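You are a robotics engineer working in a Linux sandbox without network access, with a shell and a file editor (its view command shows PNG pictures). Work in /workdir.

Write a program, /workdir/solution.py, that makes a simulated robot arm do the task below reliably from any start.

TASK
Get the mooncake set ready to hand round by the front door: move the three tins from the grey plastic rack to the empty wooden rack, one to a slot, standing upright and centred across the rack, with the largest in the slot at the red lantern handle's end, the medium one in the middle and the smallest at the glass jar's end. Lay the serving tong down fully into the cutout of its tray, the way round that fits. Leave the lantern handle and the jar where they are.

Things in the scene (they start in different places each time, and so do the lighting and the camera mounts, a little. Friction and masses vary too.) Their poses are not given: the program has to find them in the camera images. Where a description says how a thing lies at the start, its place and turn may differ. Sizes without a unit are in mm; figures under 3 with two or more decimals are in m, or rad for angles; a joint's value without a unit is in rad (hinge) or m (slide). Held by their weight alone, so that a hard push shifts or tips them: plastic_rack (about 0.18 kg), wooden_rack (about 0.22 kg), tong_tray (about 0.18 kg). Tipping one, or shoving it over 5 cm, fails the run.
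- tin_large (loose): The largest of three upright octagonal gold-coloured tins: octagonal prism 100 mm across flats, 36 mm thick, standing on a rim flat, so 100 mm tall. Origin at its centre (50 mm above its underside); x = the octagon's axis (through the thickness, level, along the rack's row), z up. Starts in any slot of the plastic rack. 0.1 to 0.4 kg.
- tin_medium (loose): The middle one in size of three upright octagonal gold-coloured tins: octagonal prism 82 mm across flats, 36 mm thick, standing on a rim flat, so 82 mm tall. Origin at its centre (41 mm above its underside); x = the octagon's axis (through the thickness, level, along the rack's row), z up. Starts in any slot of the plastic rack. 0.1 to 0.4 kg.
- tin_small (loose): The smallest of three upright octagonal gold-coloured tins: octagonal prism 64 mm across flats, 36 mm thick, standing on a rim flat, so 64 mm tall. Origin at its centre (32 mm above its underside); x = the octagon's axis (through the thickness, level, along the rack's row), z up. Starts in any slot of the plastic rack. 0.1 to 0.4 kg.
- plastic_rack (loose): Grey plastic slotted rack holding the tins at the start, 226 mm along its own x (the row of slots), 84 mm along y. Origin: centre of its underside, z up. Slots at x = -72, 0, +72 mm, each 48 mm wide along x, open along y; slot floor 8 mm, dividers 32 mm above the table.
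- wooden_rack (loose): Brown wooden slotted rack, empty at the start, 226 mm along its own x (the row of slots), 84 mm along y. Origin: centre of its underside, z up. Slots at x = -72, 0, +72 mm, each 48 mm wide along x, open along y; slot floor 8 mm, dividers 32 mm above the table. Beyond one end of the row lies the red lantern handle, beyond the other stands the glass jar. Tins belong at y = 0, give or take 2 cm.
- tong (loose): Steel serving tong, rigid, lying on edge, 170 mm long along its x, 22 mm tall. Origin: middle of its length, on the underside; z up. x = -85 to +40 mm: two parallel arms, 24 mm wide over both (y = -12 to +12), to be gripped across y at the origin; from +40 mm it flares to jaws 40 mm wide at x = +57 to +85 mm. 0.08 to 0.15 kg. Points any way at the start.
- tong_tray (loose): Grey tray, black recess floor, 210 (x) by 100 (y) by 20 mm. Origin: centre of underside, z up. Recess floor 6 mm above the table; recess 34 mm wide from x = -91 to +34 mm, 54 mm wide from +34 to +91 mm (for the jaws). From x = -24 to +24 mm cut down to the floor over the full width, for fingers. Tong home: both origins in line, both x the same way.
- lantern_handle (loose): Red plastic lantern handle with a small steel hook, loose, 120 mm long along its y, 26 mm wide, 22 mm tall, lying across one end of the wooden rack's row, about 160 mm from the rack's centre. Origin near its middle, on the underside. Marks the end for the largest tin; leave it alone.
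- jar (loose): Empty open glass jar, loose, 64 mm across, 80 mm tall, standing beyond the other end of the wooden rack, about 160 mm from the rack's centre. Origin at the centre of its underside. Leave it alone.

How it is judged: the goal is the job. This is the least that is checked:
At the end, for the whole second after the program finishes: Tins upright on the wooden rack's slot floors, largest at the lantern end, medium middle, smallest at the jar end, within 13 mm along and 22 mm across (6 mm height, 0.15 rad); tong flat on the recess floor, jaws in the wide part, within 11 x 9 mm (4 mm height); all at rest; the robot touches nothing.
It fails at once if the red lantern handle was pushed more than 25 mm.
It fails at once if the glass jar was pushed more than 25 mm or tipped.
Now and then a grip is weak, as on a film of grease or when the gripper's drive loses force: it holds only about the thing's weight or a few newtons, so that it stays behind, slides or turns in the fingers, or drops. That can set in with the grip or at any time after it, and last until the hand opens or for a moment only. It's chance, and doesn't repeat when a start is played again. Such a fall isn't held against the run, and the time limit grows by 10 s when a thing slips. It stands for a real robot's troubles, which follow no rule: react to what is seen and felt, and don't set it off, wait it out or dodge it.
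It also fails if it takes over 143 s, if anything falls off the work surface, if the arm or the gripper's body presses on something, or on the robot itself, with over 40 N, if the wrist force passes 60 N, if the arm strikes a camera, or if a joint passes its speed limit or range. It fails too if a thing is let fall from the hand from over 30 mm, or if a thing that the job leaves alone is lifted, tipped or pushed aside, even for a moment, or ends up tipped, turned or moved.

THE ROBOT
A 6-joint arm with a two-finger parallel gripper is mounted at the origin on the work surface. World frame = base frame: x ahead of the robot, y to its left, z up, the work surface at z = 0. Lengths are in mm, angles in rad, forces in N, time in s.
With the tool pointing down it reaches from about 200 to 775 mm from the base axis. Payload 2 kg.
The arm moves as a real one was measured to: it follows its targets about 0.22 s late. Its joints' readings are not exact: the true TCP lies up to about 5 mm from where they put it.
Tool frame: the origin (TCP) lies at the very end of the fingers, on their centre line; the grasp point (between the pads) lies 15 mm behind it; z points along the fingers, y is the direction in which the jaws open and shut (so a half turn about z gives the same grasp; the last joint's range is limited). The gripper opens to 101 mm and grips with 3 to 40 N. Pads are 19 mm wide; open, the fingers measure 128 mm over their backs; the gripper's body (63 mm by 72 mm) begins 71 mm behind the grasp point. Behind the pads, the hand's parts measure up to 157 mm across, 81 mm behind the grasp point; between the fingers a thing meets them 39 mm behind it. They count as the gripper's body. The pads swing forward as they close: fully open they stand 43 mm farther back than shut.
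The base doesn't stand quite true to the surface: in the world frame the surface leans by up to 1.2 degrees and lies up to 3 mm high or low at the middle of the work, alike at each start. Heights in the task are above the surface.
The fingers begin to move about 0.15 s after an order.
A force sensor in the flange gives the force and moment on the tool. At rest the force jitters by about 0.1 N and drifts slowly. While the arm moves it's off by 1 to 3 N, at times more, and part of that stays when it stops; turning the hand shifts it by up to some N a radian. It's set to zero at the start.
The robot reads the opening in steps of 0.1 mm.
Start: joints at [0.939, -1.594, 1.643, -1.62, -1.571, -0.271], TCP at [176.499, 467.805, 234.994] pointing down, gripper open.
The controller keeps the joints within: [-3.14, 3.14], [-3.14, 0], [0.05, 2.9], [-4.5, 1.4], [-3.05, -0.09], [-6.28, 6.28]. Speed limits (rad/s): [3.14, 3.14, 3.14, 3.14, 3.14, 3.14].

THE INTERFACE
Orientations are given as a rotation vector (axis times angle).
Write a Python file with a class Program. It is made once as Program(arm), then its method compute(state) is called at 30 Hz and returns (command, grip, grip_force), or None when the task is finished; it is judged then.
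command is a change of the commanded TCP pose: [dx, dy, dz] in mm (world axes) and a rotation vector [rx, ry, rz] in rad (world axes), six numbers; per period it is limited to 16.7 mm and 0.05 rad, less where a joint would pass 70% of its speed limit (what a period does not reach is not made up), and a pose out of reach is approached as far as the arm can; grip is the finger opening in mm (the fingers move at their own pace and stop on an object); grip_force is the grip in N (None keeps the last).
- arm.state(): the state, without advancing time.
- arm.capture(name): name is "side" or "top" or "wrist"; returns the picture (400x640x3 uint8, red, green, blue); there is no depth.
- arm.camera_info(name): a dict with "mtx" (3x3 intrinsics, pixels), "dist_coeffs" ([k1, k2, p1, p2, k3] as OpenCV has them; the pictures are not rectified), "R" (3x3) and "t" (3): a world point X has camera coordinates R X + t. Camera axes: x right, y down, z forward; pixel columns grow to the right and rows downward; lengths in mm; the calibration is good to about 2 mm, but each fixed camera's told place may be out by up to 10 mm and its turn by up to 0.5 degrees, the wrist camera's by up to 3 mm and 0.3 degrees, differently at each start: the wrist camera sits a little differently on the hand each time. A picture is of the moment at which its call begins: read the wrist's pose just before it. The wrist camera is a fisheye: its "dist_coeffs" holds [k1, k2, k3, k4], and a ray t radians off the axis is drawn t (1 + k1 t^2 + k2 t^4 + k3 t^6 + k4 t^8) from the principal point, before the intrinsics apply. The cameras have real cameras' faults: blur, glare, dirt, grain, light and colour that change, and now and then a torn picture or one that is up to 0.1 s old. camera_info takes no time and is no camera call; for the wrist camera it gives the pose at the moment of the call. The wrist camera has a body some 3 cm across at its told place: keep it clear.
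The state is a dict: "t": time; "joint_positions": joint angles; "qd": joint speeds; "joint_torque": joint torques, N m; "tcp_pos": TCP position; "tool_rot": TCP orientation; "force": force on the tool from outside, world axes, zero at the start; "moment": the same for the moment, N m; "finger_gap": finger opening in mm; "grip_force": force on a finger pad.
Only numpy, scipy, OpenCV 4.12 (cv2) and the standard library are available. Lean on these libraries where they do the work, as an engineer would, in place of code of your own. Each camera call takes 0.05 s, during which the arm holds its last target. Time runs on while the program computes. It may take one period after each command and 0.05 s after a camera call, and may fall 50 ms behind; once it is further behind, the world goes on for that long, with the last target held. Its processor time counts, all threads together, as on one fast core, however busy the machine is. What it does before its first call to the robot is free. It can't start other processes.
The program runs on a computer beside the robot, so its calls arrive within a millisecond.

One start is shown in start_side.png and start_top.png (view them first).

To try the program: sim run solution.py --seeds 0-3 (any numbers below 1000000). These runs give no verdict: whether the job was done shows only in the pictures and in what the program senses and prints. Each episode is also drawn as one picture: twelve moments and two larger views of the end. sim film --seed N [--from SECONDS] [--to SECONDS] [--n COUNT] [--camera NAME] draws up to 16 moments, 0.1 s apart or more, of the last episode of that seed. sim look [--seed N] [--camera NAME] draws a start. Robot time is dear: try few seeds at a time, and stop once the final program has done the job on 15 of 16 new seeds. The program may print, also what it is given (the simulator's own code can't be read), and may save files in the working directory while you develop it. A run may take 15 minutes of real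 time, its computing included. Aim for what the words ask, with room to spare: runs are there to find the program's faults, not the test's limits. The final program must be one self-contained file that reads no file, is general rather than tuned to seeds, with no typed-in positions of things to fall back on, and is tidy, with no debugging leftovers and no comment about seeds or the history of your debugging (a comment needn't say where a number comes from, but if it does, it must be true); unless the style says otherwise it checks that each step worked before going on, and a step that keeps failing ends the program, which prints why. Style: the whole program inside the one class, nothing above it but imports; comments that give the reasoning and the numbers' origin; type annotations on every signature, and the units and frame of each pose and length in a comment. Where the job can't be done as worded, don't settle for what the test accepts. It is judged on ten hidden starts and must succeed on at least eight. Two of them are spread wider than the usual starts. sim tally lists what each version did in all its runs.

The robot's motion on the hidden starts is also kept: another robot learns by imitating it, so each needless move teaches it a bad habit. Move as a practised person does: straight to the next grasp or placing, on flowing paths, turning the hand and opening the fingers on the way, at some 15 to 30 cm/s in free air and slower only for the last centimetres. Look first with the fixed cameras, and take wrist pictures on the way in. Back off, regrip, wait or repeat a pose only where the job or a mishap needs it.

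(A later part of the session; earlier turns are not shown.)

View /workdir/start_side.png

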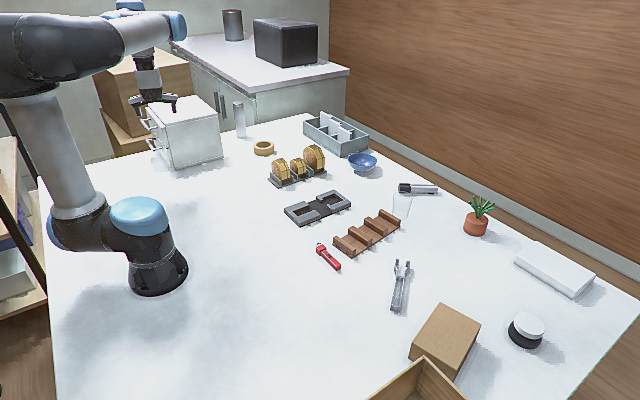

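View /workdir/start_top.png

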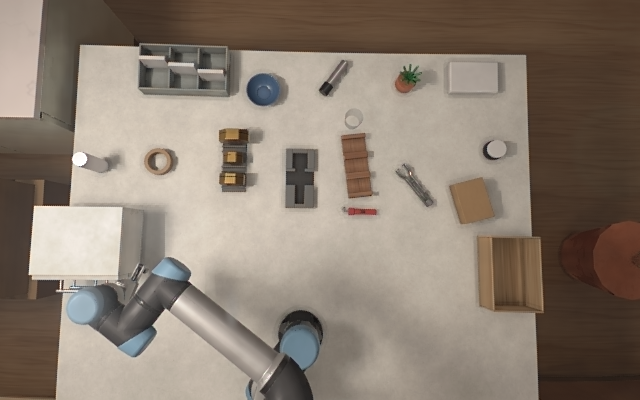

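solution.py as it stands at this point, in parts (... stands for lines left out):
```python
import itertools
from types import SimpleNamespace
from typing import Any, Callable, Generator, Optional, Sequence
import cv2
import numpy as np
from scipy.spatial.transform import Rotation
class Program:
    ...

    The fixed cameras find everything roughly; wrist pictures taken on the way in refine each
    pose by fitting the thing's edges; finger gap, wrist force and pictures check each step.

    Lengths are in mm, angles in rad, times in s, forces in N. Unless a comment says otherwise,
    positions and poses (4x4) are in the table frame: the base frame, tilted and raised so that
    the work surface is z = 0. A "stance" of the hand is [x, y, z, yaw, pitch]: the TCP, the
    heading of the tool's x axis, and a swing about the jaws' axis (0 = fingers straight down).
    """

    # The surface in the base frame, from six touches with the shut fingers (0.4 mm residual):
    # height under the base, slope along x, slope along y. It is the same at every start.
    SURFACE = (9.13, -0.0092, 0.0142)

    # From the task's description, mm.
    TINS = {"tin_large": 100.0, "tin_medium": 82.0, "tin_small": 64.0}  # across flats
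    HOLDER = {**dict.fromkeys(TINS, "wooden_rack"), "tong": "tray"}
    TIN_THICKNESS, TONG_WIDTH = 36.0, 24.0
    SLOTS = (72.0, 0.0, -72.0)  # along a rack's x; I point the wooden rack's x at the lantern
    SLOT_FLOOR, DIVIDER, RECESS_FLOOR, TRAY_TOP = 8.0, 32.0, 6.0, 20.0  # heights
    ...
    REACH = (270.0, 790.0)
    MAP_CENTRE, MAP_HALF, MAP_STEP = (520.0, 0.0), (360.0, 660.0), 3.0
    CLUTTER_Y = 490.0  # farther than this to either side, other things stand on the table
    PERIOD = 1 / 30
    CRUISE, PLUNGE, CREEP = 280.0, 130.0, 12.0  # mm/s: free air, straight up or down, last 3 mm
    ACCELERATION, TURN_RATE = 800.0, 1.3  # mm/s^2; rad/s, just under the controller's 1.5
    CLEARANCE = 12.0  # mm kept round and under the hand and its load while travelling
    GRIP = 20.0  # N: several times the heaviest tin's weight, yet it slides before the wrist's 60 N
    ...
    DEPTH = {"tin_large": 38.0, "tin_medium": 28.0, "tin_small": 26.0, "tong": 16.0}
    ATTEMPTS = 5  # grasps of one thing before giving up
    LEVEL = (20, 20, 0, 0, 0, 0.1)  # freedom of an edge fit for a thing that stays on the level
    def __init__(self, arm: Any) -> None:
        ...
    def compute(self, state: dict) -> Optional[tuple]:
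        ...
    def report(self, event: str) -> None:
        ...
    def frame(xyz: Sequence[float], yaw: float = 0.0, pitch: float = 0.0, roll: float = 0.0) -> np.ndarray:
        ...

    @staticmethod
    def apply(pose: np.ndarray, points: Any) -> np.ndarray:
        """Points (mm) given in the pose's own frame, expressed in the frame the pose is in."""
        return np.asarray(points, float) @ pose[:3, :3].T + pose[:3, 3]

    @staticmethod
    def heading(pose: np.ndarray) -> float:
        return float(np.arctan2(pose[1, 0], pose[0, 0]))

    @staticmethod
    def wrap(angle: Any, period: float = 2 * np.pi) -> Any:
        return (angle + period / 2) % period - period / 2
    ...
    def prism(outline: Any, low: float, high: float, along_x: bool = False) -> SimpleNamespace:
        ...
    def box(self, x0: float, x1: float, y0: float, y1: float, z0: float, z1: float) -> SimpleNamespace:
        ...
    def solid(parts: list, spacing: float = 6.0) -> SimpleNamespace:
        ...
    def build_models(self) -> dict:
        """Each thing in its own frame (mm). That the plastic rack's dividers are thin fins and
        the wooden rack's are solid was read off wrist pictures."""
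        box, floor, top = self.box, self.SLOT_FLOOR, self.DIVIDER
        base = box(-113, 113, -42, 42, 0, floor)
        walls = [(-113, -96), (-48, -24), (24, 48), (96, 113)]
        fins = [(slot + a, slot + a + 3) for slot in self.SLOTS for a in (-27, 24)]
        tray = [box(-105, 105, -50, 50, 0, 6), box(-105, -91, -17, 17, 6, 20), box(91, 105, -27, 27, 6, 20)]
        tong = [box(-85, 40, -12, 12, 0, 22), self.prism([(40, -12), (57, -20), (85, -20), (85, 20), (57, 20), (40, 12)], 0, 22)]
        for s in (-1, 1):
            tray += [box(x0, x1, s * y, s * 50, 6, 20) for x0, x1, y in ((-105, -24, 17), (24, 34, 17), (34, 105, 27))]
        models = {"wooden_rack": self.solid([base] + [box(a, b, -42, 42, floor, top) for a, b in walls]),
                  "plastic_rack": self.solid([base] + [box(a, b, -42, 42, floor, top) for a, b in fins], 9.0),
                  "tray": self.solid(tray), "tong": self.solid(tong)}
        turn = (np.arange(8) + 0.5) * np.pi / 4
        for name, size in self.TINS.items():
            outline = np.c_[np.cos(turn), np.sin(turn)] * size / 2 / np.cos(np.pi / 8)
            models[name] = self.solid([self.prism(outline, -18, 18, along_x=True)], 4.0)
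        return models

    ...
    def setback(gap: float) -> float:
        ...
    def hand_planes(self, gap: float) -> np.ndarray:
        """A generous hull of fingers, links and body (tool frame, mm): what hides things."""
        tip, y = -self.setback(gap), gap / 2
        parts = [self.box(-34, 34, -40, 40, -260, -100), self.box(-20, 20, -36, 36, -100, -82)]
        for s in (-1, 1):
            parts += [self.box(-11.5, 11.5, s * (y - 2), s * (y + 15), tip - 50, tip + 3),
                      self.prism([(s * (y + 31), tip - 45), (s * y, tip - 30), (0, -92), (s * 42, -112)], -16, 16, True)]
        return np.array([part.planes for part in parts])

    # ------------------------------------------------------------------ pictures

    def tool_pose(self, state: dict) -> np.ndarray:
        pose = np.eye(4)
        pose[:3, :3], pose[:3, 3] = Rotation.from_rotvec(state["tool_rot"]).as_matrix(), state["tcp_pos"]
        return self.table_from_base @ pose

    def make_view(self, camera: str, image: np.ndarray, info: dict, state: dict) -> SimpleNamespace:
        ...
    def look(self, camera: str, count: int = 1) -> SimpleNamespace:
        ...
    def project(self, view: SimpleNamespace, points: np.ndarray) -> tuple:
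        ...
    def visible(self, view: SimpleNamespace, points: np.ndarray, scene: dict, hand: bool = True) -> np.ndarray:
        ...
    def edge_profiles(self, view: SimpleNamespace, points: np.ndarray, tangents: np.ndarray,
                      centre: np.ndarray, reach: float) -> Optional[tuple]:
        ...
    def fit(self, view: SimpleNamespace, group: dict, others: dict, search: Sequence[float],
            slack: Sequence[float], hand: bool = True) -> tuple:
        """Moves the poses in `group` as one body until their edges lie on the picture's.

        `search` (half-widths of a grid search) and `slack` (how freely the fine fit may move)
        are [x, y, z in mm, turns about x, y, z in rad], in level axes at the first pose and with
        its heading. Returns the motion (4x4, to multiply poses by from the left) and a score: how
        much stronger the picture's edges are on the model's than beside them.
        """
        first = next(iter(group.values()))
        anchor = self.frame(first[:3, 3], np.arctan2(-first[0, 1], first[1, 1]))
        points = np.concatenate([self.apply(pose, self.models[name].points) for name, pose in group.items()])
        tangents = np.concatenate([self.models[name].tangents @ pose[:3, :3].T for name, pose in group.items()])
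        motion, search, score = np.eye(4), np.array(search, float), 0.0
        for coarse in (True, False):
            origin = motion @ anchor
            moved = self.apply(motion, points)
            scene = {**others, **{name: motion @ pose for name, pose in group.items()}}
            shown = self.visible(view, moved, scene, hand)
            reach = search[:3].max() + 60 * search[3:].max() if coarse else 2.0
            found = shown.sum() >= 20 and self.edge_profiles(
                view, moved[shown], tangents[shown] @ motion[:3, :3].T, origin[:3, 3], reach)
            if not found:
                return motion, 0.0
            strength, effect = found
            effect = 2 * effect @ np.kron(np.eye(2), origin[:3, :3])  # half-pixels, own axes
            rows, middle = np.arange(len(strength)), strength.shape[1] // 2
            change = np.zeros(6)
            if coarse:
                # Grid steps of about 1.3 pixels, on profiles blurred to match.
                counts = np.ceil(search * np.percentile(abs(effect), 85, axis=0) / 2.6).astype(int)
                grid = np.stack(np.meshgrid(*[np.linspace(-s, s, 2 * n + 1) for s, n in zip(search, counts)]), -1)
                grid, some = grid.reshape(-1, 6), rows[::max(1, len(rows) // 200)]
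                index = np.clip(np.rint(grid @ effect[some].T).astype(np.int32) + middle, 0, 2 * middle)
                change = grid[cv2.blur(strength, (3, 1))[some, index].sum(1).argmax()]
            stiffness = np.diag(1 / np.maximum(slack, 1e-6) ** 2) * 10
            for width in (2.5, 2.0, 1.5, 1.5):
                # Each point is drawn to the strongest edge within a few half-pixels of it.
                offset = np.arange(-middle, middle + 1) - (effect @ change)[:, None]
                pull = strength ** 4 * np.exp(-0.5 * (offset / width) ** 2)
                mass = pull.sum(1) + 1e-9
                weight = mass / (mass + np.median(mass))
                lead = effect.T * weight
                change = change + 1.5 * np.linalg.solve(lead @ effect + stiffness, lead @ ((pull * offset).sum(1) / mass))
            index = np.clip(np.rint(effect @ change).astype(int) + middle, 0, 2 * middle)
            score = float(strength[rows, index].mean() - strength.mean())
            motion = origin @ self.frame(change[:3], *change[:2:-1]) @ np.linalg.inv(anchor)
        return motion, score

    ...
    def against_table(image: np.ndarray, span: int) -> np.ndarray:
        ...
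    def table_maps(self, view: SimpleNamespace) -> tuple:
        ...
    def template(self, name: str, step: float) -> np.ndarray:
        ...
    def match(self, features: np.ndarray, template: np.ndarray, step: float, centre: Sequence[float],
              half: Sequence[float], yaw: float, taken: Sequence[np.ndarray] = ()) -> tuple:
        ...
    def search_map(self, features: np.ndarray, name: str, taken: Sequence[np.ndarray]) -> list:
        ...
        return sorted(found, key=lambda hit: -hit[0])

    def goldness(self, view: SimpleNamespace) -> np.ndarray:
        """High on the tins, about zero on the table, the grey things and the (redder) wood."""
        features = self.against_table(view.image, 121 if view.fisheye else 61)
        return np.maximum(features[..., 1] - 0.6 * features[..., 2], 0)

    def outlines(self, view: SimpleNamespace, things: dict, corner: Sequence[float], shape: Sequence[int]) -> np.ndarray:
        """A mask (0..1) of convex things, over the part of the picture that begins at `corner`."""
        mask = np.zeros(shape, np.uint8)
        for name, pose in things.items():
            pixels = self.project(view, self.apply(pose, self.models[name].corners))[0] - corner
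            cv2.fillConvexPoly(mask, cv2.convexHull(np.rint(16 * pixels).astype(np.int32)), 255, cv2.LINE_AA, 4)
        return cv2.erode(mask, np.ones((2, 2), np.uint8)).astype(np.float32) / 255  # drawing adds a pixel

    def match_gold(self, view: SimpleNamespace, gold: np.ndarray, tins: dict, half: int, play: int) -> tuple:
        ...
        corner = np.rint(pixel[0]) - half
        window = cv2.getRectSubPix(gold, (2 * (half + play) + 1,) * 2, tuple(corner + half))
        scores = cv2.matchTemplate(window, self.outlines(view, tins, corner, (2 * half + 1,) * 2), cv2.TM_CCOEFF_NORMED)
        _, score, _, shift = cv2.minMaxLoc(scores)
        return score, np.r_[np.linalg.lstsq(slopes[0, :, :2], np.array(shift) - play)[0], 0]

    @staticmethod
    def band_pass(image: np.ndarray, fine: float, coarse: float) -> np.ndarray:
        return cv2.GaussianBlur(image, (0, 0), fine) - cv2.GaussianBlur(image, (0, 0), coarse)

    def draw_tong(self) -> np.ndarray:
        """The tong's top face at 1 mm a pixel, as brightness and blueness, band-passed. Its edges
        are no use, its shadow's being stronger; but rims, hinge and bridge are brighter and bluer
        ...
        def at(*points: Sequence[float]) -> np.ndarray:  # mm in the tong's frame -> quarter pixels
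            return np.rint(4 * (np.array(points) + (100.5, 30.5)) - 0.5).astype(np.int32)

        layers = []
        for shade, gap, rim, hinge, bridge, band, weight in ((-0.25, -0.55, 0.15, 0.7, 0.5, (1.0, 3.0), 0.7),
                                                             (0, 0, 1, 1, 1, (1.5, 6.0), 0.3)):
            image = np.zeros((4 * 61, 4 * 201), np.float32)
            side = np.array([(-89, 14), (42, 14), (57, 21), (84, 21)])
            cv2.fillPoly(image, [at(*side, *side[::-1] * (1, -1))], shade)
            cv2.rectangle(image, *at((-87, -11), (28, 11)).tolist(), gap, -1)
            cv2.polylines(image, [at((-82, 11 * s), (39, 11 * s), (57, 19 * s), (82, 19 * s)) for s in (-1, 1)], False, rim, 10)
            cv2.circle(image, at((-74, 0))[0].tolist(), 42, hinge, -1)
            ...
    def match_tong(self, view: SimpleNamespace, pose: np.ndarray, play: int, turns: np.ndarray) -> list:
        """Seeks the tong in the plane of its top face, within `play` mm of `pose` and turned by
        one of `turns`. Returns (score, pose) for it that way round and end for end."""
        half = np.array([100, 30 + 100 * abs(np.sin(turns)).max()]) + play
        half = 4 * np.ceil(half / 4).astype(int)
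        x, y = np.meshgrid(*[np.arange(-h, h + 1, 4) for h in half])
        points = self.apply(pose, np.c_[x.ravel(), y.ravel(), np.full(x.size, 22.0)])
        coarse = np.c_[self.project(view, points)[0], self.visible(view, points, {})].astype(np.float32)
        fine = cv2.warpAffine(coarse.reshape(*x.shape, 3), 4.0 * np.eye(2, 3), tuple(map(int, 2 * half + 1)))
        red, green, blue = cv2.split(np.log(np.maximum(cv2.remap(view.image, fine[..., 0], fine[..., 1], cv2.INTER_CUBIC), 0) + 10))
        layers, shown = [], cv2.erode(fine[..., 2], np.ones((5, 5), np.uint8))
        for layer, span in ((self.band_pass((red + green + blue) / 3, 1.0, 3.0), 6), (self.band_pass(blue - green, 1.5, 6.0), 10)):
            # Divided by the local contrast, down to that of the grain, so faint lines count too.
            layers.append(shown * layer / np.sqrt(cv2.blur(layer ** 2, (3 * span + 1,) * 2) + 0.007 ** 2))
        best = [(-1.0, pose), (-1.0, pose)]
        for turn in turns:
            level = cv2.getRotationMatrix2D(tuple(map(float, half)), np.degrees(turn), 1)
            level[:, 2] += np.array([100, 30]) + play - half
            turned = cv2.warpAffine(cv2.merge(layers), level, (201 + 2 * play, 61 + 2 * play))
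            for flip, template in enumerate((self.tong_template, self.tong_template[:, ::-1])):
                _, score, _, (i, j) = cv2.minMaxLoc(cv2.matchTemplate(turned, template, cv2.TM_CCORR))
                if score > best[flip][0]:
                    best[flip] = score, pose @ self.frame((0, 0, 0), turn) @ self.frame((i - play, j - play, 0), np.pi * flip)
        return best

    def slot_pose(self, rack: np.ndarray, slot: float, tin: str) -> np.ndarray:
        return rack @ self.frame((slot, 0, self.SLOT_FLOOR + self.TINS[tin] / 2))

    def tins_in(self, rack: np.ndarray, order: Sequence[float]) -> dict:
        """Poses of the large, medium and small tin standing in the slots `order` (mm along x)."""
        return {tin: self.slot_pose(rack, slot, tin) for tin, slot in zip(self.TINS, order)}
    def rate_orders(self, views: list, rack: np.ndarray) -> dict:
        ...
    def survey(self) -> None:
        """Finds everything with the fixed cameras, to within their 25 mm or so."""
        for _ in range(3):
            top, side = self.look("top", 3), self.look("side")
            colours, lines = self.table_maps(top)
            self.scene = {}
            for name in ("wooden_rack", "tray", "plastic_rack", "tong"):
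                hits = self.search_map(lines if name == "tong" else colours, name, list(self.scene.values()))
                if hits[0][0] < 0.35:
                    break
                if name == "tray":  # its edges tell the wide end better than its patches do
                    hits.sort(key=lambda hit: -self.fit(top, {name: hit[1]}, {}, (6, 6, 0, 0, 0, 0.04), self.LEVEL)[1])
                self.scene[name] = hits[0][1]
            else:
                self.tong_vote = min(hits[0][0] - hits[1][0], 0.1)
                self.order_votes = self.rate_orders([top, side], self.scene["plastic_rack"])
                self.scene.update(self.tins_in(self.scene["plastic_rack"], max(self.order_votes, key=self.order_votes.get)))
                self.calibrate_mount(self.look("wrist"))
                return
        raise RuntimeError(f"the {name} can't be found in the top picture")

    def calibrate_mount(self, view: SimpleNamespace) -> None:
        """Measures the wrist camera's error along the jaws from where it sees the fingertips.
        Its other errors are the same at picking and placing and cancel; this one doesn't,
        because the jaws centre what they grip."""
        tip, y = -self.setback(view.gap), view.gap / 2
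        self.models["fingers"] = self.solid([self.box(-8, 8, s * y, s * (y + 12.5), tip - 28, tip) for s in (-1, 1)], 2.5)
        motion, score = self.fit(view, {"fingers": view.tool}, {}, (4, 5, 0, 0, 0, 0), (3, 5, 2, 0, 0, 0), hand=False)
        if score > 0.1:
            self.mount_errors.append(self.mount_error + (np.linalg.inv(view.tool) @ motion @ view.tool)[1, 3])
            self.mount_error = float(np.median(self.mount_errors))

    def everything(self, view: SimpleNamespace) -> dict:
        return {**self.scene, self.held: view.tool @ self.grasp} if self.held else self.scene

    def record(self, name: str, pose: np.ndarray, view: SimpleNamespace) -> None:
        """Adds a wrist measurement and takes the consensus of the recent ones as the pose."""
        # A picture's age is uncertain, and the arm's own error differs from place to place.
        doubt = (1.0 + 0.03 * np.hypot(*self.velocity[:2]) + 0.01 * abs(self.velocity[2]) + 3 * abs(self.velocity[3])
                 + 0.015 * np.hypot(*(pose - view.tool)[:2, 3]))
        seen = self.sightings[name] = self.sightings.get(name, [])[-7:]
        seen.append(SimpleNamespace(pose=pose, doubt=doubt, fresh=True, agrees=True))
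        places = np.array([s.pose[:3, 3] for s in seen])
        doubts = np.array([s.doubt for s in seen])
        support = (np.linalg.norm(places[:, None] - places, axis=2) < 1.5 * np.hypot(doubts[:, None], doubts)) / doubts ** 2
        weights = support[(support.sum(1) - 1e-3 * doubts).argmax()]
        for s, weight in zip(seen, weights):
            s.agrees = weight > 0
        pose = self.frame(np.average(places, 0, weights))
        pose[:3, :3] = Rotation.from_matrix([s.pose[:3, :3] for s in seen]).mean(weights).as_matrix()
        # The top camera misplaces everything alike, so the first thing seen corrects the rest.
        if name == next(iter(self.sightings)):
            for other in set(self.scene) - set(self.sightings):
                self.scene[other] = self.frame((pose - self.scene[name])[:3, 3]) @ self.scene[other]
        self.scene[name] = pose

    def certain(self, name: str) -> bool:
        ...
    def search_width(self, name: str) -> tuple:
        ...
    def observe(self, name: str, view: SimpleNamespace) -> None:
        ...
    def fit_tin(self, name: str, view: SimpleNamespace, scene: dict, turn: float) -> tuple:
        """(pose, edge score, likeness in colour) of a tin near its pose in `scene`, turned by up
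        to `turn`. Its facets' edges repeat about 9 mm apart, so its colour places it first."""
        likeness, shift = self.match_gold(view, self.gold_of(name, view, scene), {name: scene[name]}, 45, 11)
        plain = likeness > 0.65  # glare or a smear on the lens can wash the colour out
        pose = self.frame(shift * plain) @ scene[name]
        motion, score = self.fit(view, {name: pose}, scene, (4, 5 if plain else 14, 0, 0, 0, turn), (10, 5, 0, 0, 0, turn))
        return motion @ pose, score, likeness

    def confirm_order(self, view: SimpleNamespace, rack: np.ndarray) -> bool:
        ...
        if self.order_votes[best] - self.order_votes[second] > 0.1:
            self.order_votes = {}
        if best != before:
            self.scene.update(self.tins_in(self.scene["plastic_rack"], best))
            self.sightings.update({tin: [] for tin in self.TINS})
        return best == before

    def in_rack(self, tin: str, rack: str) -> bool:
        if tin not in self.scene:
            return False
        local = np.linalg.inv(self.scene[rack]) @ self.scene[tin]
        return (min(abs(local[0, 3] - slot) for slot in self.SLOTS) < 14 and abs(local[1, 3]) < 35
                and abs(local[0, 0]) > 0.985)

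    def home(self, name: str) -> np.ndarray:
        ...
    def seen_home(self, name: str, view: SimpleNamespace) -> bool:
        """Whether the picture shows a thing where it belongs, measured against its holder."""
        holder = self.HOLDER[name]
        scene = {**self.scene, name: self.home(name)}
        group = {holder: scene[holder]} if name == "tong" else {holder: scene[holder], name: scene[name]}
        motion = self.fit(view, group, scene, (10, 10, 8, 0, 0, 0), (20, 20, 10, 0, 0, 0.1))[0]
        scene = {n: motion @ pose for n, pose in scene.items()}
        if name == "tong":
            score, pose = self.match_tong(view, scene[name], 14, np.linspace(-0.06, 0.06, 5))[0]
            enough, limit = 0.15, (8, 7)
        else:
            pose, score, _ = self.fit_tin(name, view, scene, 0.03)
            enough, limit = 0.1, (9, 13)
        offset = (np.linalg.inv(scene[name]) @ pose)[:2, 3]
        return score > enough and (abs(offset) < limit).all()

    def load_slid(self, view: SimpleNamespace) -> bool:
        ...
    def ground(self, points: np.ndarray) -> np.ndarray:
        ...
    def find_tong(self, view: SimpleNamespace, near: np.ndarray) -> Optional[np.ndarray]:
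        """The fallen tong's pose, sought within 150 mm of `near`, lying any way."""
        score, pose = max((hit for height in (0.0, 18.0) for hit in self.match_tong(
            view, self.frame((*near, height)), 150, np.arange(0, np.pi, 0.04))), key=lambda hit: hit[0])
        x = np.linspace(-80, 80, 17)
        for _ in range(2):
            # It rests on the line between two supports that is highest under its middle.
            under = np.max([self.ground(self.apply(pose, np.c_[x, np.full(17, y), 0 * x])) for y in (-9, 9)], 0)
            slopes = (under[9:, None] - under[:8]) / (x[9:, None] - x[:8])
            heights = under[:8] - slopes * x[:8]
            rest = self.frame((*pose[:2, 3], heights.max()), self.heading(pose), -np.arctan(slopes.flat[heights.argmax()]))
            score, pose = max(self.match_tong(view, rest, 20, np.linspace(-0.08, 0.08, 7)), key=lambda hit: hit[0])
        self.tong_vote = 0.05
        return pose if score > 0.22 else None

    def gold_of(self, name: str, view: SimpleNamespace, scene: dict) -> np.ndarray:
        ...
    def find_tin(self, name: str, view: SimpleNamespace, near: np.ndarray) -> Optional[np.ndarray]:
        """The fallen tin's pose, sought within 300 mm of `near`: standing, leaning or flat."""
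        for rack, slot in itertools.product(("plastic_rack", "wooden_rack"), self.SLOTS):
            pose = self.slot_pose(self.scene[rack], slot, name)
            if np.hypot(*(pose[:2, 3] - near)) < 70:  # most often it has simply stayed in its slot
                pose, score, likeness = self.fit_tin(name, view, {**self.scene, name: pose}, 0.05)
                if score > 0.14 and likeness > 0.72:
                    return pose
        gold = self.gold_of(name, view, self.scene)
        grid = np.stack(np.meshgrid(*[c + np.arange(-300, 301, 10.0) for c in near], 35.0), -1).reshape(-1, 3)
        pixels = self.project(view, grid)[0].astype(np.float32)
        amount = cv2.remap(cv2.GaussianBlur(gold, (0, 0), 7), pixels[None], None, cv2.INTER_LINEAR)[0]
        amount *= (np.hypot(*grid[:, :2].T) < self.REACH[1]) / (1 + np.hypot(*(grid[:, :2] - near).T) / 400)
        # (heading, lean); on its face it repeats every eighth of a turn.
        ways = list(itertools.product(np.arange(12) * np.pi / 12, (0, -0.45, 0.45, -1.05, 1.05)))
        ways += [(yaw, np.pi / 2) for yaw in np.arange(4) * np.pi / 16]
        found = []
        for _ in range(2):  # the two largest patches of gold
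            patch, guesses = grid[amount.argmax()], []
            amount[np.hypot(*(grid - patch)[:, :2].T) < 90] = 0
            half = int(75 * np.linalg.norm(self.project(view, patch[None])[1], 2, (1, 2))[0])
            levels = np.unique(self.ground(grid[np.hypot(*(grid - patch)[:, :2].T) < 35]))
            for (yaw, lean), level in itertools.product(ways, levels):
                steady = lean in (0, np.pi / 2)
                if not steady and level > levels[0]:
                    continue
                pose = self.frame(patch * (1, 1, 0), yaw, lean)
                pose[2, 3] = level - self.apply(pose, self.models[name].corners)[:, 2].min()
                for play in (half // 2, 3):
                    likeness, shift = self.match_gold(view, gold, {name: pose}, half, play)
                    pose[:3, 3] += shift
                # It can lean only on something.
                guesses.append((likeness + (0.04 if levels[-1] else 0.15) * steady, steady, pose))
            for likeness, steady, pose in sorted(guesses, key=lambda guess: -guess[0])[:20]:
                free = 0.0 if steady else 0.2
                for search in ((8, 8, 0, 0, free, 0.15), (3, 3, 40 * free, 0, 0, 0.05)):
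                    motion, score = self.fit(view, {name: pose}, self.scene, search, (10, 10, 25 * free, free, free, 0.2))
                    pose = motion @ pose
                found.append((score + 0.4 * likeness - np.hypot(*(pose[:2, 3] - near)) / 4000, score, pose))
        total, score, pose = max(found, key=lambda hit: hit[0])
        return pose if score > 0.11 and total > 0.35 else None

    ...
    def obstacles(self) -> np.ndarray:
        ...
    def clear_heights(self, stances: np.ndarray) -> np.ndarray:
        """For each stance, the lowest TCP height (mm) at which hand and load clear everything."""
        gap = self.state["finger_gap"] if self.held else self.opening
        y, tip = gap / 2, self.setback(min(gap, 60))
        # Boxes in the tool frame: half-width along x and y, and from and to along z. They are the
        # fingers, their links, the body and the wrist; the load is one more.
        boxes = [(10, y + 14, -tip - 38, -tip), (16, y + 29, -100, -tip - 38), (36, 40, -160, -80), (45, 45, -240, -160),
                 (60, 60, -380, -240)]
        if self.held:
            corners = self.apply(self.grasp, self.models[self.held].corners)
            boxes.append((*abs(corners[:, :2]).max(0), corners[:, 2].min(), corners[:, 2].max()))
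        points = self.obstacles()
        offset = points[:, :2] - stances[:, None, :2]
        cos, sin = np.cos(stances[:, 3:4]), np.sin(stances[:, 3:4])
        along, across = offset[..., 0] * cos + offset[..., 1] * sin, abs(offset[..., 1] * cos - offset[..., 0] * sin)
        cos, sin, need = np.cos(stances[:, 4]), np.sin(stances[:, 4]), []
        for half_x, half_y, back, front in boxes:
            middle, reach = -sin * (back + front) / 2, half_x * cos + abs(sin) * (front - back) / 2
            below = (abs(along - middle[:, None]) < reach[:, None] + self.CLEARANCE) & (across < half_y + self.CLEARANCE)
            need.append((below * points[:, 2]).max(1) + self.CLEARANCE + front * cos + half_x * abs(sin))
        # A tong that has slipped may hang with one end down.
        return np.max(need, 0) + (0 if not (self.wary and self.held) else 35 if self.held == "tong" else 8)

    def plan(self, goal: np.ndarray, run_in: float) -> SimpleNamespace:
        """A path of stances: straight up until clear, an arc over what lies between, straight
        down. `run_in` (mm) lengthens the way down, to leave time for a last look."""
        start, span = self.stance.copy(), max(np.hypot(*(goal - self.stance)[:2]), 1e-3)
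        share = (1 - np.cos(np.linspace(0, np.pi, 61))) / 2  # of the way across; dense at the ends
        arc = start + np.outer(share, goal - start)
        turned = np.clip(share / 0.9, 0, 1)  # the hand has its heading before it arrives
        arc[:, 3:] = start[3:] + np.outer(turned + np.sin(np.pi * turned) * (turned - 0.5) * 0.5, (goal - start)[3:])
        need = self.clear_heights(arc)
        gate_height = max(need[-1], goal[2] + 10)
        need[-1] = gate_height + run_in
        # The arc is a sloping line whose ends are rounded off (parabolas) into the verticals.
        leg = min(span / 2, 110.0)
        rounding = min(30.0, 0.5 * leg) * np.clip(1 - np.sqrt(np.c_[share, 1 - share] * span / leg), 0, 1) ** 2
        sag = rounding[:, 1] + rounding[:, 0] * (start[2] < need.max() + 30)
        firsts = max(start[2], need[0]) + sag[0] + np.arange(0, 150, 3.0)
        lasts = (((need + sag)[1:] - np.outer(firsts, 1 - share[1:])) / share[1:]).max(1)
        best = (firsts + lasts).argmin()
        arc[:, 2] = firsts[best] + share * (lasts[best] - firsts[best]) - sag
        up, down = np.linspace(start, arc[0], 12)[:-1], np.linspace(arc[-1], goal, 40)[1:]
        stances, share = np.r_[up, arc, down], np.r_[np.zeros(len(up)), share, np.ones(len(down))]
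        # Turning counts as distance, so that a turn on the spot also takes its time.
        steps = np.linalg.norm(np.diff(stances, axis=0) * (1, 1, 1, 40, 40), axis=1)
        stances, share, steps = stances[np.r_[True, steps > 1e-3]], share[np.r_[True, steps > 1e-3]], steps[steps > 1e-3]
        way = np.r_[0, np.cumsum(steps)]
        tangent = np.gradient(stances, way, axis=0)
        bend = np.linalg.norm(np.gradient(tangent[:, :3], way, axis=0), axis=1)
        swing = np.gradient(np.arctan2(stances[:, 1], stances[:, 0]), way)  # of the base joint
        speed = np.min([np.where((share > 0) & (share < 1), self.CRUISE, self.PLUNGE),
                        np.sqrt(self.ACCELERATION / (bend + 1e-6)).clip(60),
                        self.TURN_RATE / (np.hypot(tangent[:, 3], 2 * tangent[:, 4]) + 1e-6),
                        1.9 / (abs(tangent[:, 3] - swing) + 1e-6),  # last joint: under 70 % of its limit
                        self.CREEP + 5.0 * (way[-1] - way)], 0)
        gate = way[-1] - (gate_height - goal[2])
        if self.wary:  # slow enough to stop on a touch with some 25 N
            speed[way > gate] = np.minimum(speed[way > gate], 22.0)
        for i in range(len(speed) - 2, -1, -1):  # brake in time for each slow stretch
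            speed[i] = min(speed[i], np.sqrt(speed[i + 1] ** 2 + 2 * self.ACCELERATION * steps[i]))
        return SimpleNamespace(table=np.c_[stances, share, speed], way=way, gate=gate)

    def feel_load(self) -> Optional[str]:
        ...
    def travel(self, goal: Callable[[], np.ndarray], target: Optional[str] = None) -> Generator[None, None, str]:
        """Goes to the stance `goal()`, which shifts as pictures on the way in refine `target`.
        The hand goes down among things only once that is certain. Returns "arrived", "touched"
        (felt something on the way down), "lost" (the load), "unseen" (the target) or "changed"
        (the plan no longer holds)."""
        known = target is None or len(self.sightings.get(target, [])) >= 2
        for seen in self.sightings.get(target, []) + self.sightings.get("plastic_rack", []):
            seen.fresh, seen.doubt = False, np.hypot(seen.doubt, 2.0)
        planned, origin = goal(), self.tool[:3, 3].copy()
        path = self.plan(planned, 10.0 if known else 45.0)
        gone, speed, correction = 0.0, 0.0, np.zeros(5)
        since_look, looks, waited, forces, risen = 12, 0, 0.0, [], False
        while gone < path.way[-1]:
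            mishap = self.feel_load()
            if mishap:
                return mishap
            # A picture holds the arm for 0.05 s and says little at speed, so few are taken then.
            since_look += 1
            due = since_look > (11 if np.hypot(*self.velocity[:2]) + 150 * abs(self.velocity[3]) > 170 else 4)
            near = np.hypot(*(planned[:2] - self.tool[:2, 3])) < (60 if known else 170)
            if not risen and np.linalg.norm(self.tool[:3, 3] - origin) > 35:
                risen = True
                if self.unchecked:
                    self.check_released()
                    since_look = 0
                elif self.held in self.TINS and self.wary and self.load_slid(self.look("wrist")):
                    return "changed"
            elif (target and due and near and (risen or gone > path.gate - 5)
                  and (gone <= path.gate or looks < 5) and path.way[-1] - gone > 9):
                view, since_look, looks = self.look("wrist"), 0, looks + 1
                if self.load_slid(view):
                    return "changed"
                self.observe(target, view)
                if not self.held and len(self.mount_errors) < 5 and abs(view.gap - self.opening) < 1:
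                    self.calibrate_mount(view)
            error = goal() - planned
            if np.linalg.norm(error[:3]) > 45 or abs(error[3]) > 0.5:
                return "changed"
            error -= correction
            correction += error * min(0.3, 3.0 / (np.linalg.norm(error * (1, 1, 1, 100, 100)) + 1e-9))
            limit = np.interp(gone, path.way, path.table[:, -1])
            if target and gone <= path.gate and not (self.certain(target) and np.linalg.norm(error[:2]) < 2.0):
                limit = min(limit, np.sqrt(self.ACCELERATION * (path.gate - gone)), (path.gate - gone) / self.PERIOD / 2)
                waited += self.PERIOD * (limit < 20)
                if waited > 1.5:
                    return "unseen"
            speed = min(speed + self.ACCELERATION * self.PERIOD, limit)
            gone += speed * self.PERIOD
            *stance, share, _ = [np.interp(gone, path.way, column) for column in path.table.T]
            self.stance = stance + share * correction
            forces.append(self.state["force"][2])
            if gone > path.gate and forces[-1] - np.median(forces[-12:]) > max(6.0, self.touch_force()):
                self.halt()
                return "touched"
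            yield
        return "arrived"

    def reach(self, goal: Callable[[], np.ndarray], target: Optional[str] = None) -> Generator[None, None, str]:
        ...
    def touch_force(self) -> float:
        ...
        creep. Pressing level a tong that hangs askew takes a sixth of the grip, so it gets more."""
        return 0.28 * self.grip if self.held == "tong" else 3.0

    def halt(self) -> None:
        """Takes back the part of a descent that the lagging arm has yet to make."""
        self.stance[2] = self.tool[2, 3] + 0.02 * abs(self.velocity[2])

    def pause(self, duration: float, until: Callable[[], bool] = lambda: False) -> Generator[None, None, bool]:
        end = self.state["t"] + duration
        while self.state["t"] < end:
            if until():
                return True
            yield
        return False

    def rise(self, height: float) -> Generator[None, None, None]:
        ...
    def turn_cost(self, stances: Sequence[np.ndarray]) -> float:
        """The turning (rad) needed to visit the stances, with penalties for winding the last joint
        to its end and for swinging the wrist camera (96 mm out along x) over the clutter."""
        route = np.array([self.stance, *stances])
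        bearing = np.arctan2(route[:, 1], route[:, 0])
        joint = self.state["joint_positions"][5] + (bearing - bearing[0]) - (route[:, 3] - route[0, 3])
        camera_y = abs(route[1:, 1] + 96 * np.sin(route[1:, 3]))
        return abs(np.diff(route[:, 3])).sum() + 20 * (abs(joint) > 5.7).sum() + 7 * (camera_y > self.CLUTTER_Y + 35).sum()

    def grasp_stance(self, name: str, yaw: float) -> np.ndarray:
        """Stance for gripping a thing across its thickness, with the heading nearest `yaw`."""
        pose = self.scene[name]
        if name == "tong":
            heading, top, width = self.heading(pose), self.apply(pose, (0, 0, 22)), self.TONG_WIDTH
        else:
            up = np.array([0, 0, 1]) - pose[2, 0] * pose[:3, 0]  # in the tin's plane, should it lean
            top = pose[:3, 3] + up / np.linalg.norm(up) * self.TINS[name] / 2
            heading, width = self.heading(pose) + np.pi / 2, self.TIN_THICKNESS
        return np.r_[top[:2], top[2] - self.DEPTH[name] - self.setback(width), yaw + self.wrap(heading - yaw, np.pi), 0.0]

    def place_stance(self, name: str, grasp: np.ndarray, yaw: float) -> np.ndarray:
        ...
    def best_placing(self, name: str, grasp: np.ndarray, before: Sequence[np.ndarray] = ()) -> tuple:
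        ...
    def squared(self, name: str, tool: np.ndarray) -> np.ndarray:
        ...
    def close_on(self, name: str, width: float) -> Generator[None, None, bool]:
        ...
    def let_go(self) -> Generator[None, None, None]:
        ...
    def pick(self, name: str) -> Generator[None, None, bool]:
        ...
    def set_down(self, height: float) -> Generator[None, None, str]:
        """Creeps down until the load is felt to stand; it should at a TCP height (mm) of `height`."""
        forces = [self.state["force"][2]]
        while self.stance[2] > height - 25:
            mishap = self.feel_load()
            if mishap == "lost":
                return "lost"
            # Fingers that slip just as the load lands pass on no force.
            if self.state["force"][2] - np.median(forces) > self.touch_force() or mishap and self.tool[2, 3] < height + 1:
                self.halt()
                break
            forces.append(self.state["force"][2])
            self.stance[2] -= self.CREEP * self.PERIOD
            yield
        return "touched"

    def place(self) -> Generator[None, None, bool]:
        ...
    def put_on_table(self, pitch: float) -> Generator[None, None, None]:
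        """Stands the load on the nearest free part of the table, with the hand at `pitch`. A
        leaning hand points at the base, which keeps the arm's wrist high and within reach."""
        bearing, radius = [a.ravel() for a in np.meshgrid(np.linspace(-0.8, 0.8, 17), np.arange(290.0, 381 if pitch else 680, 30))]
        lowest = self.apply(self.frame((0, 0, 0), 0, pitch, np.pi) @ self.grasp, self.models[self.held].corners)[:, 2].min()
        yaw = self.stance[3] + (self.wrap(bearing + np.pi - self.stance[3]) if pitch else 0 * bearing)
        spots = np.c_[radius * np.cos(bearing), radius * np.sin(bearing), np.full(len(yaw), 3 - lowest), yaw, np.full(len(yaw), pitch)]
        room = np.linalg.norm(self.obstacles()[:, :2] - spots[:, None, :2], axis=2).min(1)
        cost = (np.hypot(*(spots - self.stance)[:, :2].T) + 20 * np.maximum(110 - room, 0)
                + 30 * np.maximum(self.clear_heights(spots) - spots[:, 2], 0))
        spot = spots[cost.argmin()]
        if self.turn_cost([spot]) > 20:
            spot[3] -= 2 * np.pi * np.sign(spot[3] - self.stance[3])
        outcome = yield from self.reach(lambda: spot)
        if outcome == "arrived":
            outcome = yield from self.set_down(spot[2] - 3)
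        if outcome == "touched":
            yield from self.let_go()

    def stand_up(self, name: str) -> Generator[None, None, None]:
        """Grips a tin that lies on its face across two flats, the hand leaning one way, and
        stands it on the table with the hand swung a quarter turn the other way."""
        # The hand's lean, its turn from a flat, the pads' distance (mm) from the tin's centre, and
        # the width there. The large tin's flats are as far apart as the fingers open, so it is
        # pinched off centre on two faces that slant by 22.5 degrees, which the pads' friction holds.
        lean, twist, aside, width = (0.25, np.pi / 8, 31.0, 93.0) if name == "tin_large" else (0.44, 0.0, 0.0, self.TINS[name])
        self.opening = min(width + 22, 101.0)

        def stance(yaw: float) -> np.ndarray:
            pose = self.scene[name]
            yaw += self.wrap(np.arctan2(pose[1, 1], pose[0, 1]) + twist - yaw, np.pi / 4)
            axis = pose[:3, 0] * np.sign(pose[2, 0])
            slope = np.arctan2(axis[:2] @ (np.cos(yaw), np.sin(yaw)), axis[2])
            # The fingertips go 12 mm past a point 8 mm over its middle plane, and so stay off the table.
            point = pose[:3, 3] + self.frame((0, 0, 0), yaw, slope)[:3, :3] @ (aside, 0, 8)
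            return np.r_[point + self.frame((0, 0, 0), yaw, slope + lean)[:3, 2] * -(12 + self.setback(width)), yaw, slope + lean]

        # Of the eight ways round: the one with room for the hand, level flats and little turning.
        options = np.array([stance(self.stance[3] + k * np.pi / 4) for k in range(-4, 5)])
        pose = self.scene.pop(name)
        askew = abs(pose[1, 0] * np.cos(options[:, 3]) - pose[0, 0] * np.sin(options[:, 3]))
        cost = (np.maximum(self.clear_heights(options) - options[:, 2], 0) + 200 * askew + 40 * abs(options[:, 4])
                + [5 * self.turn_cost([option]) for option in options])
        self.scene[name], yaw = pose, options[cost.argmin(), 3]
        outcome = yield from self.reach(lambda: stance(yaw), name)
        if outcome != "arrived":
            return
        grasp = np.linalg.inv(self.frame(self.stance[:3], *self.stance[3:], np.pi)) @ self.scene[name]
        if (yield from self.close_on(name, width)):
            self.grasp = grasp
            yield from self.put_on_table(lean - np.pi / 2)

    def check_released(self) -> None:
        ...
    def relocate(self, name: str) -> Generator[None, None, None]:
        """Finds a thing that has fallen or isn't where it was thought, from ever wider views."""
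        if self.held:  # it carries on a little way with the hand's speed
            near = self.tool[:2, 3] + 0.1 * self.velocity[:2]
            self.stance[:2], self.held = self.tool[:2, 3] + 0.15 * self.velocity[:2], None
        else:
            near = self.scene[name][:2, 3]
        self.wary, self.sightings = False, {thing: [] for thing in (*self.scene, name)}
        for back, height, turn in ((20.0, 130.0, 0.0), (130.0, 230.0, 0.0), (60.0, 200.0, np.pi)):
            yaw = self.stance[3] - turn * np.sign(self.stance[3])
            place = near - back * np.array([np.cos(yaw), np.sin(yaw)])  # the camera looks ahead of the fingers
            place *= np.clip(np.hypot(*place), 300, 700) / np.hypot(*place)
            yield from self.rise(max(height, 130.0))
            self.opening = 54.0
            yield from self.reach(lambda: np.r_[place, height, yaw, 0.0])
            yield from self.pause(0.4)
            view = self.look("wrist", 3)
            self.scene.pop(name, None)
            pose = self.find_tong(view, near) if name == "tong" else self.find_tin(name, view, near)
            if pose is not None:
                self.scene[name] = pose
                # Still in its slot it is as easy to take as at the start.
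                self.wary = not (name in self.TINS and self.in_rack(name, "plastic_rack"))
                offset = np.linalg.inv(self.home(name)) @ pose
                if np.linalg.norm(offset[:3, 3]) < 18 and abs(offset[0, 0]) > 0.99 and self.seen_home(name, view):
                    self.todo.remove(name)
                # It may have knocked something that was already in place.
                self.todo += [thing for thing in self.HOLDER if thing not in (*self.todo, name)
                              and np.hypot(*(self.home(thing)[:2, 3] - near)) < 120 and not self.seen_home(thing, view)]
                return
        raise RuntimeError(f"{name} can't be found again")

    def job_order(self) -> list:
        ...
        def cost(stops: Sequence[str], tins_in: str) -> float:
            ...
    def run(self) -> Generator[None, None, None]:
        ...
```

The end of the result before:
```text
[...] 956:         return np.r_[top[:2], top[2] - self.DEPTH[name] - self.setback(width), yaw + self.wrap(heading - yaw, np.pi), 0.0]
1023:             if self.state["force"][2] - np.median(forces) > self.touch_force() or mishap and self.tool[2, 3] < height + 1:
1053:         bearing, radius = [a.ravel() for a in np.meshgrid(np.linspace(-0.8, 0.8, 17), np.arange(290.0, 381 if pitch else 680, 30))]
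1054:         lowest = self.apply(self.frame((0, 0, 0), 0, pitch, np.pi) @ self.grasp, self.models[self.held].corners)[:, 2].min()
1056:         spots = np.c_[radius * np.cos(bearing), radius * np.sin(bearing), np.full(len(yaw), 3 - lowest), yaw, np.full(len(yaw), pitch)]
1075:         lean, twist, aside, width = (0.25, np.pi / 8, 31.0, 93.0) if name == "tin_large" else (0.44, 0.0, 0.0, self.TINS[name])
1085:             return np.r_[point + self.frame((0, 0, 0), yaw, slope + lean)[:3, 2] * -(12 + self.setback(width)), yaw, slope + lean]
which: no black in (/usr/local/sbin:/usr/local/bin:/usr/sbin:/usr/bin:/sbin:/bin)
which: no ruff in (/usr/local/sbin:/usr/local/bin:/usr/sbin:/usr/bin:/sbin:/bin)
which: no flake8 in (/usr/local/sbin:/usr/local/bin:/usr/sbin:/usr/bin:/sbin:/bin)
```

```bash
cd /workdir; cat > dev/tidy.py <<'P'
s=open('solution.py').read()
def rep(a,b):
    global s
    assert s.count(a)==1,(s.count(a),a)
    s=s.replace(a,b)
rep('''    heading of the tool's x axis, and a swing about the jaws' axis (0 = fingers straight down).
''','''    heading of the tool's x axis, and a swing about the jaws' axis (0 = fingers straight down).
    Scores of picture matches have no unit; their thresholds are empirical, set under what true
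    matches score. The job's steps are generators that yield once a control period.
''')
rep('''        tong = [box(-85, 40, -12, 12, 0, 22), self.prism([(40, -12), (57, -20), (85, -20), (85, 20), (57, 20), (40, 12)], 0, 22)]
        for s in (-1, 1):
            tray += [box(x0, x1, s * y, s * 50, 6, 20) for x0, x1, y in ((-105, -24, 17), (24, 34, 17), (34, 105, 27))]
''','''        for s in (-1, 1):
            tray += [box(x0, x1, s * y, s * 50, 6, 20) for x0, x1, y in ((-105, -24, 17), (24, 34, 17), (34, 105, 27))]
        jaws = [(40, -12), (57, -20), (85, -20), (85, 20), (57, 20), (40, 12)]
        tong = [box(-85, 40, -12, 12, 0, 22), self.prism(jaws, 0, 22)]
''')
rep('''            parts += [self.box(-11.5, 11.5, s * (y - 2), s * (y + 15), tip - 50, tip + 3),
                      self.prism([(s * (y + 31), tip - 45), (s * y, tip - 30), (0, -92), (s * 42, -112)], -16, 16, True)]
''','''            links = [(s * (y + 31), tip - 45), (s * y, tip - 30), (0, -92), (s * 42, -112)]
            parts += [self.box(-11.5, 11.5, s * (y - 2), s * (y + 15), tip - 50, tip + 3),
                      self.prism(links, -16, 16, along_x=True)]
''')
rep('''                change = change + 1.5 * np.linalg.solve(lead @ effect + stiffness, lead @ ((pull * offset).sum(1) / mass))
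''','''                residual = (pull * offset).sum(1) / mass
                change = change + 1.5 * np.linalg.solve(lead @ effect + stiffness, lead @ residual)
''')
rep('''corner: Sequence[float], shape: Sequence[int]) -> np.ndarray:
        """A mask (0..1) of convex things, over the part of the picture that begins at `corner`."""''','''corner: Sequence[float],
                 shape: Sequence[int]) -> np.ndarray:
        """A mask (0..1) of convex things, over the part of the picture from `corner` (pixels) on."""''')
rep('''            cv2.polylines(image, [at((-82, 11 * s), (39, 11 * s), (57, 19 * s), (82, 19 * s)) for s in (-1, 1)], False, rim, 10)
''','''            rims = [at((-82, 11 * s), (39, 11 * s), (57, 19 * s), (82, 19 * s)) for s in (-1, 1)]
            cv2.polylines(image, rims, False, rim, 10)
''')
rep('''        red, green, blue = cv2.split(np.log(np.maximum(cv2.remap(view.image, fine[..., 0], fine[..., 1], cv2.INTER_CUBIC), 0) + 10))
''','''        face = cv2.remap(view.image, fine[..., 0], fine[..., 1], cv2.INTER_CUBIC)  # 1 mm a pixel
        red, green, blue = cv2.split(np.log(np.maximum(face, 0) + 10))
        brightness, blueness = self.band_pass((red + green + blue) / 3, 1, 3), self.band_pass(blue - green, 1.5, 6)
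''')
rep('''((self.band_pass((red + green + blue) / 3, 1.0, 3.0), 6), (self.band_pass(blue - green, 1.5, 6.0), 10)):''','''((brightness, 6), (blueness, 10)):''')
rep('''                    best[flip] = score, pose @ self.frame((0, 0, 0), turn) @ self.frame((i - play, j - play, 0), np.pi * flip)
''','''                    shift = self.frame((i - play, j - play, 0), np.pi * flip)
                    best[flip] = score, pose @ self.frame((0, 0, 0), turn) @ shift
''')
rep('''                self.scene.update(self.tins_in(self.scene["plastic_rack"], max(self.order_votes, key=self.order_votes.get)))
''','''                order = max(self.order_votes, key=self.order_votes.get)
                self.scene.update(self.tins_in(self.scene["plastic_rack"], order))
''')
rep('''        self.models["fingers"] = self.solid([self.box(-8, 8, s * y, s * (y + 12.5), tip - 28, tip) for s in (-1, 1)], 2.5)
''','''        pads = [self.box(-8, 8, s * y, s * (y + 12.5), tip - 28, tip) for s in (-1, 1)]  # tool frame, mm
        self.models["fingers"] = self.solid(pads, 2.5)
''')
rep('''        support = (np.linalg.norm(places[:, None] - places, axis=2) < 1.5 * np.hypot(doubts[:, None], doubts)) / doubts ** 2
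''','''        apart = np.linalg.norm(places[:, None] - places, axis=2)
        support = (apart < 1.5 * np.hypot(doubts[:, None], doubts)) / doubts ** 2
''')
rep('''        # A picture's age is uncertain, and the arm's own error differs from place to place.
''','''        # Its doubt, mm: a picture's age is uncertain, and the arm's error differs from place to place.
''')
rep('''        motion, score = self.fit(view, {name: pose}, scene, (4, 5 if plain else 14, 0, 0, 0, turn), (10, 5, 0, 0, 0, turn))
''','''        search = (4, 5 if plain else 14, 0, 0, 0, turn)
        motion, score = self.fit(view, {name: pose}, scene, search, (10, 5, 0, 0, 0, turn))
''')
rep('''            rest = self.frame((*pose[:2, 3], heights.max()), self.heading(pose), -np.arctan(slopes.flat[heights.argmax()]))
''','''            pitch = -np.arctan(slopes.flat[heights.argmax()])
            rest = self.frame((*pose[:2, 3], heights.max()), self.heading(pose), pitch)
''')
rep('''                free = 0.0 if steady else 0.2
''','''                free = 0.0 if steady else 0.2  # rad of lean left to the fit
                slack = (10, 10, 25 * free, free, free, 0.2)
''')
rep('''self.scene, search, (10, 10, 25 * free, free, free, 0.2))''','''self.scene, search, slack)''')
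rep('''        boxes = [(10, y + 14, -tip - 38, -tip), (16, y + 29, -100, -tip - 38), (36, 40, -160, -80), (45, 45, -240, -160),
                 (60, 60, -380, -240)]''','''        boxes = [(10, y + 14, -tip - 38, -tip), (16, y + 29, -100, -tip - 38), (36, 40, -160, -80),
                 (45, 45, -240, -160), (60, 60, -380, -240)]''')
rep('''            below = (abs(along - middle[:, None]) < reach[:, None] + self.CLEARANCE) & (across < half_y + self.CLEARANCE)
''','''            below = np.maximum(abs(along - middle[:, None]) - reach[:, None], across - half_y) < self.CLEARANCE
''')
rep('''        stances, share, steps = stances[np.r_[True, steps > 1e-3]], share[np.r_[True, steps > 1e-3]], steps[steps > 1e-3]
''','''        moves = np.r_[True, steps > 1e-3]
        stances, share, steps = stances[moves], share[moves], steps[moves[1:]]
''')
rep('''                limit = min(limit, np.sqrt(self.ACCELERATION * (path.gate - gone)), (path.gate - gone) / self.PERIOD / 2)
''','''                left = path.gate - gone
                limit = min(limit, np.sqrt(self.ACCELERATION * left), left / self.PERIOD / 2)
''')
rep('''        camera_y = abs(route[1:, 1] + 96 * np.sin(route[1:, 3]))
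        return abs(np.diff(route[:, 3])).sum() + 20 * (abs(joint) > 5.7).sum() + 7 * (camera_y > self.CLUTTER_Y + 35).sum()
''','''        over_clutter = abs(route[1:, 1] + 96 * np.sin(route[1:, 3])) > self.CLUTTER_Y + 35
        return abs(np.diff(route[:, 3])).sum() + 20 * (abs(joint) > 5.7).sum() + 7 * over_clutter.sum()
''')
rep('''        return np.r_[top[:2], top[2] - self.DEPTH[name] - self.setback(width), yaw + self.wrap(heading - yaw, np.pi), 0.0]
''','''        height = top[2] - self.DEPTH[name] - self.setback(width)
        return np.r_[top[:2], height, yaw + self.wrap(heading - yaw, np.pi), 0.0]
''')
rep('''            # Fingers that slip just as the load lands pass on no force.
            if self.state["force"][2] - np.median(forces) > self.touch_force() or mishap and self.tool[2, 3] < height + 1:
''','''            felt = self.state["force"][2] - np.median(forces) > self.touch_force()
            # Fingers that slip just as the load lands pass on no force.
            if felt or (mishap and self.tool[2, 3] < height + 1):
''')
rep('''        bearing, radius = [a.ravel() for a in np.meshgrid(np.linspace(-0.8, 0.8, 17), np.arange(290.0, 381 if pitch else 680, 30))]
        lowest = self.apply(self.frame((0, 0, 0), 0, pitch, np.pi) @ self.grasp, self.models[self.held].corners)[:, 2].min()
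''','''        bearings, radii = np.linspace(-0.8, 0.8, 17), np.arange(290.0, 381 if pitch else 680, 30)  # from the base
        bearing, radius = [a.ravel() for a in np.meshgrid(bearings, radii)]
        hanging = self.frame((0, 0, 0), 0, pitch, np.pi) @ self.grasp  # level axes at the TCP
        lowest = self.apply(hanging, self.models[self.held].corners)[:, 2].min()
''')
rep('''        spots = np.c_[radius * np.cos(bearing), radius * np.sin(bearing), np.full(len(yaw), 3 - lowest), yaw, np.full(len(yaw), pitch)]
''','''        spots = np.stack(np.broadcast_arrays(
            radius * np.cos(bearing), radius * np.sin(bearing), 3 - lowest, yaw, pitch), 1)
''')
rep('''        lean, twist, aside, width = (0.25, np.pi / 8, 31.0, 93.0) if name == "tin_large" else (0.44, 0.0, 0.0, self.TINS[name])
''','''        if name == "tin_large":
            lean, twist, aside, width = 0.25, np.pi / 8, 31.0, 93.0
        else:
            lean, twist, aside, width = 0.44, 0.0, 0.0, self.TINS[name]
''')
rep('''            return np.r_[point + self.frame((0, 0, 0), yaw, slope + lean)[:3, 2] * -(12 + self.setback(width)), yaw, slope + lean]
''','''            up_the_hand = self.frame((0, 0, 0), yaw, slope + lean)[:3, 2]
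            return np.r_[point - (12 + self.setback(width)) * up_the_hand, yaw, slope + lean]
''')
# docstrings with units where there were none
def doc(sig,text):
    global s
    i=s.index(sig); assert s.count(sig)==1,sig
    j=s.index(':\n',i)+2
    s=s[:j]+'        """'+text+'"""\n'+s[j:]
doc('def heading(',"Direction (rad) of a pose's x axis, seen from above.")
doc('def wrap(',"The angle (rad) nearest zero that is the same but for whole periods.")
doc('def box(',"A box between these limits, mm in its thing's own frame.")
doc('def tool_pose(',"The measured TCP pose (table frame, mm).")
doc('def band_pass(',"Keeps the detail between two blur widths (pixels).")
doc('def slot_pose(',"Pose of a tin standing centred in the slot at `slot` mm along the rack's x.")
doc('def everything(',"Poses of all things at the time of a picture, the hand's load included.")
doc('def in_rack(',"Whether a tin stands upright in one of the rack's slots (limits in the rack's frame, mm).")
doc('def pause(',"Holds still for `duration` s at most; True if `until` came true before that.")
doc('def pick(',"Grips a thing from above, the way round that needs least turning up to its placing.")
doc('def run(',"The whole job. A thing is done only when a picture has shown it at home.")
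rep('''            enough, limit = 0.15, (8, 7)
''','''            enough, limit = 0.15, (8, 7)  # score; mm along its x and y, inside the task's 11 x 9
''')
rep('''            enough, limit = 0.1, (9, 13)
''','''            enough, limit = 0.1, (9, 13)  # the same, inside the task's 13 x 22
''')
rep('''        for back, height, turn in ((20.0''','''        # Viewpoints: mm back from where it should be, TCP height in mm, turn of the hand.
        for back, height, turn in ((20.0''')
rep('''        # A tong that has slipped may hang with one end down.
''','''        # A tin that has slipped hangs lower, and a tong may hang with one end down.
''')
open('solution.py','w').write(s)
P
python3 dev/tidy.py; awk 'length>120{print NR": "$0}' solution.py; python3 -m pyflakes solution.py; python3 - <<'P'
import ast,re
s=open('/workdir/solution.py').read(); t=ast.parse(s)
print([type(n).__name__ for n in t.body])
for f in ast.walk(t):
    if isinstance(f,ast.FunctionDef):
        a=f.args.args+([f.args.vararg] if f.args.vararg else [])
        if f.returns is None or any(x.annotation is None and x.arg!='self' for x in a): print('ann',f.name)
        if len(re.findall(r'\b'+f.name+r'\b',s))<2: print('unused',f.name)
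        st={n.id for n in ast.walk(f) if isinstance(n,ast.Name) and isinstance(n.ctx,ast.Store)}
        ld={n.id for n in ast.walk(f) if isinstance(n,ast.Name) and isinstance(n.ctx,ast.Load)}
        u=(st|{x.arg for x in a})-ld-{'_','self'}
        if u: print('var',f.name,u)
for c in set(re.findall(r'\b[A-Z][A-Z_]{3,}\b',s)):
    if s.count(c)<2 and 'cv2.'+c not in s: print('const',c)
P
sim run solution.py --seeds 200-203
```

```text
['Import', 'ImportFrom', 'ImportFrom', 'Import', 'Import', 'ImportFrom', 'ClassDef']
unused __init__
unused compute
seed 200: ran (36.37 s, 0.85 s of it while the program computed)
  peaks (forces smoothed over 0.04 s; joint_speed as a share of its limit): {'wrist_N': 17.88, 'joint_speed': 0.56}
  printed:
    35.0 s: done; the tins and the tong were each seen in their place
seed 201: ran (35.01 s, 0.81 s of it while the program computed)
  peaks (forces smoothed over 0.04 s; joint_speed as a share of its limit): {'wrist_N': 22.6, 'joint_speed': 0.5}
  printed:
    33.7 s: done; the tins and the tong were each seen in their place
seed 202: ran (34.43 s, 0.73 s of it while the program computed)
  peaks (forces smoothed over 0.04 s; joint_speed as a share of its limit): {'wrist_N': 17.96, 'joint_speed': 0.46}
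  printed:
    33.1 s: done; the tins and the tong were each seen in their place
seed 203: ran (33.72 s, 0.72 s of it while the program computed)
  peaks (forces smoothed over 0.04 s; joint_speed as a share of its limit): {'wrist_N': 25.32, 'joint_speed': 0.43}
  printed:
    32.4 s: done; the tins and the tong were each seen in their place
seed 200 drawn, picture: /workdir/pics/film_35_200.png
seed 201 drawn, picture: /workdir/pics/film_35_201.png
seed 202 drawn, picture: /workdir/pics/film_35_202.png
seed 203 drawn, picture: /workdir/pics/film_35_203.png
4 run
```

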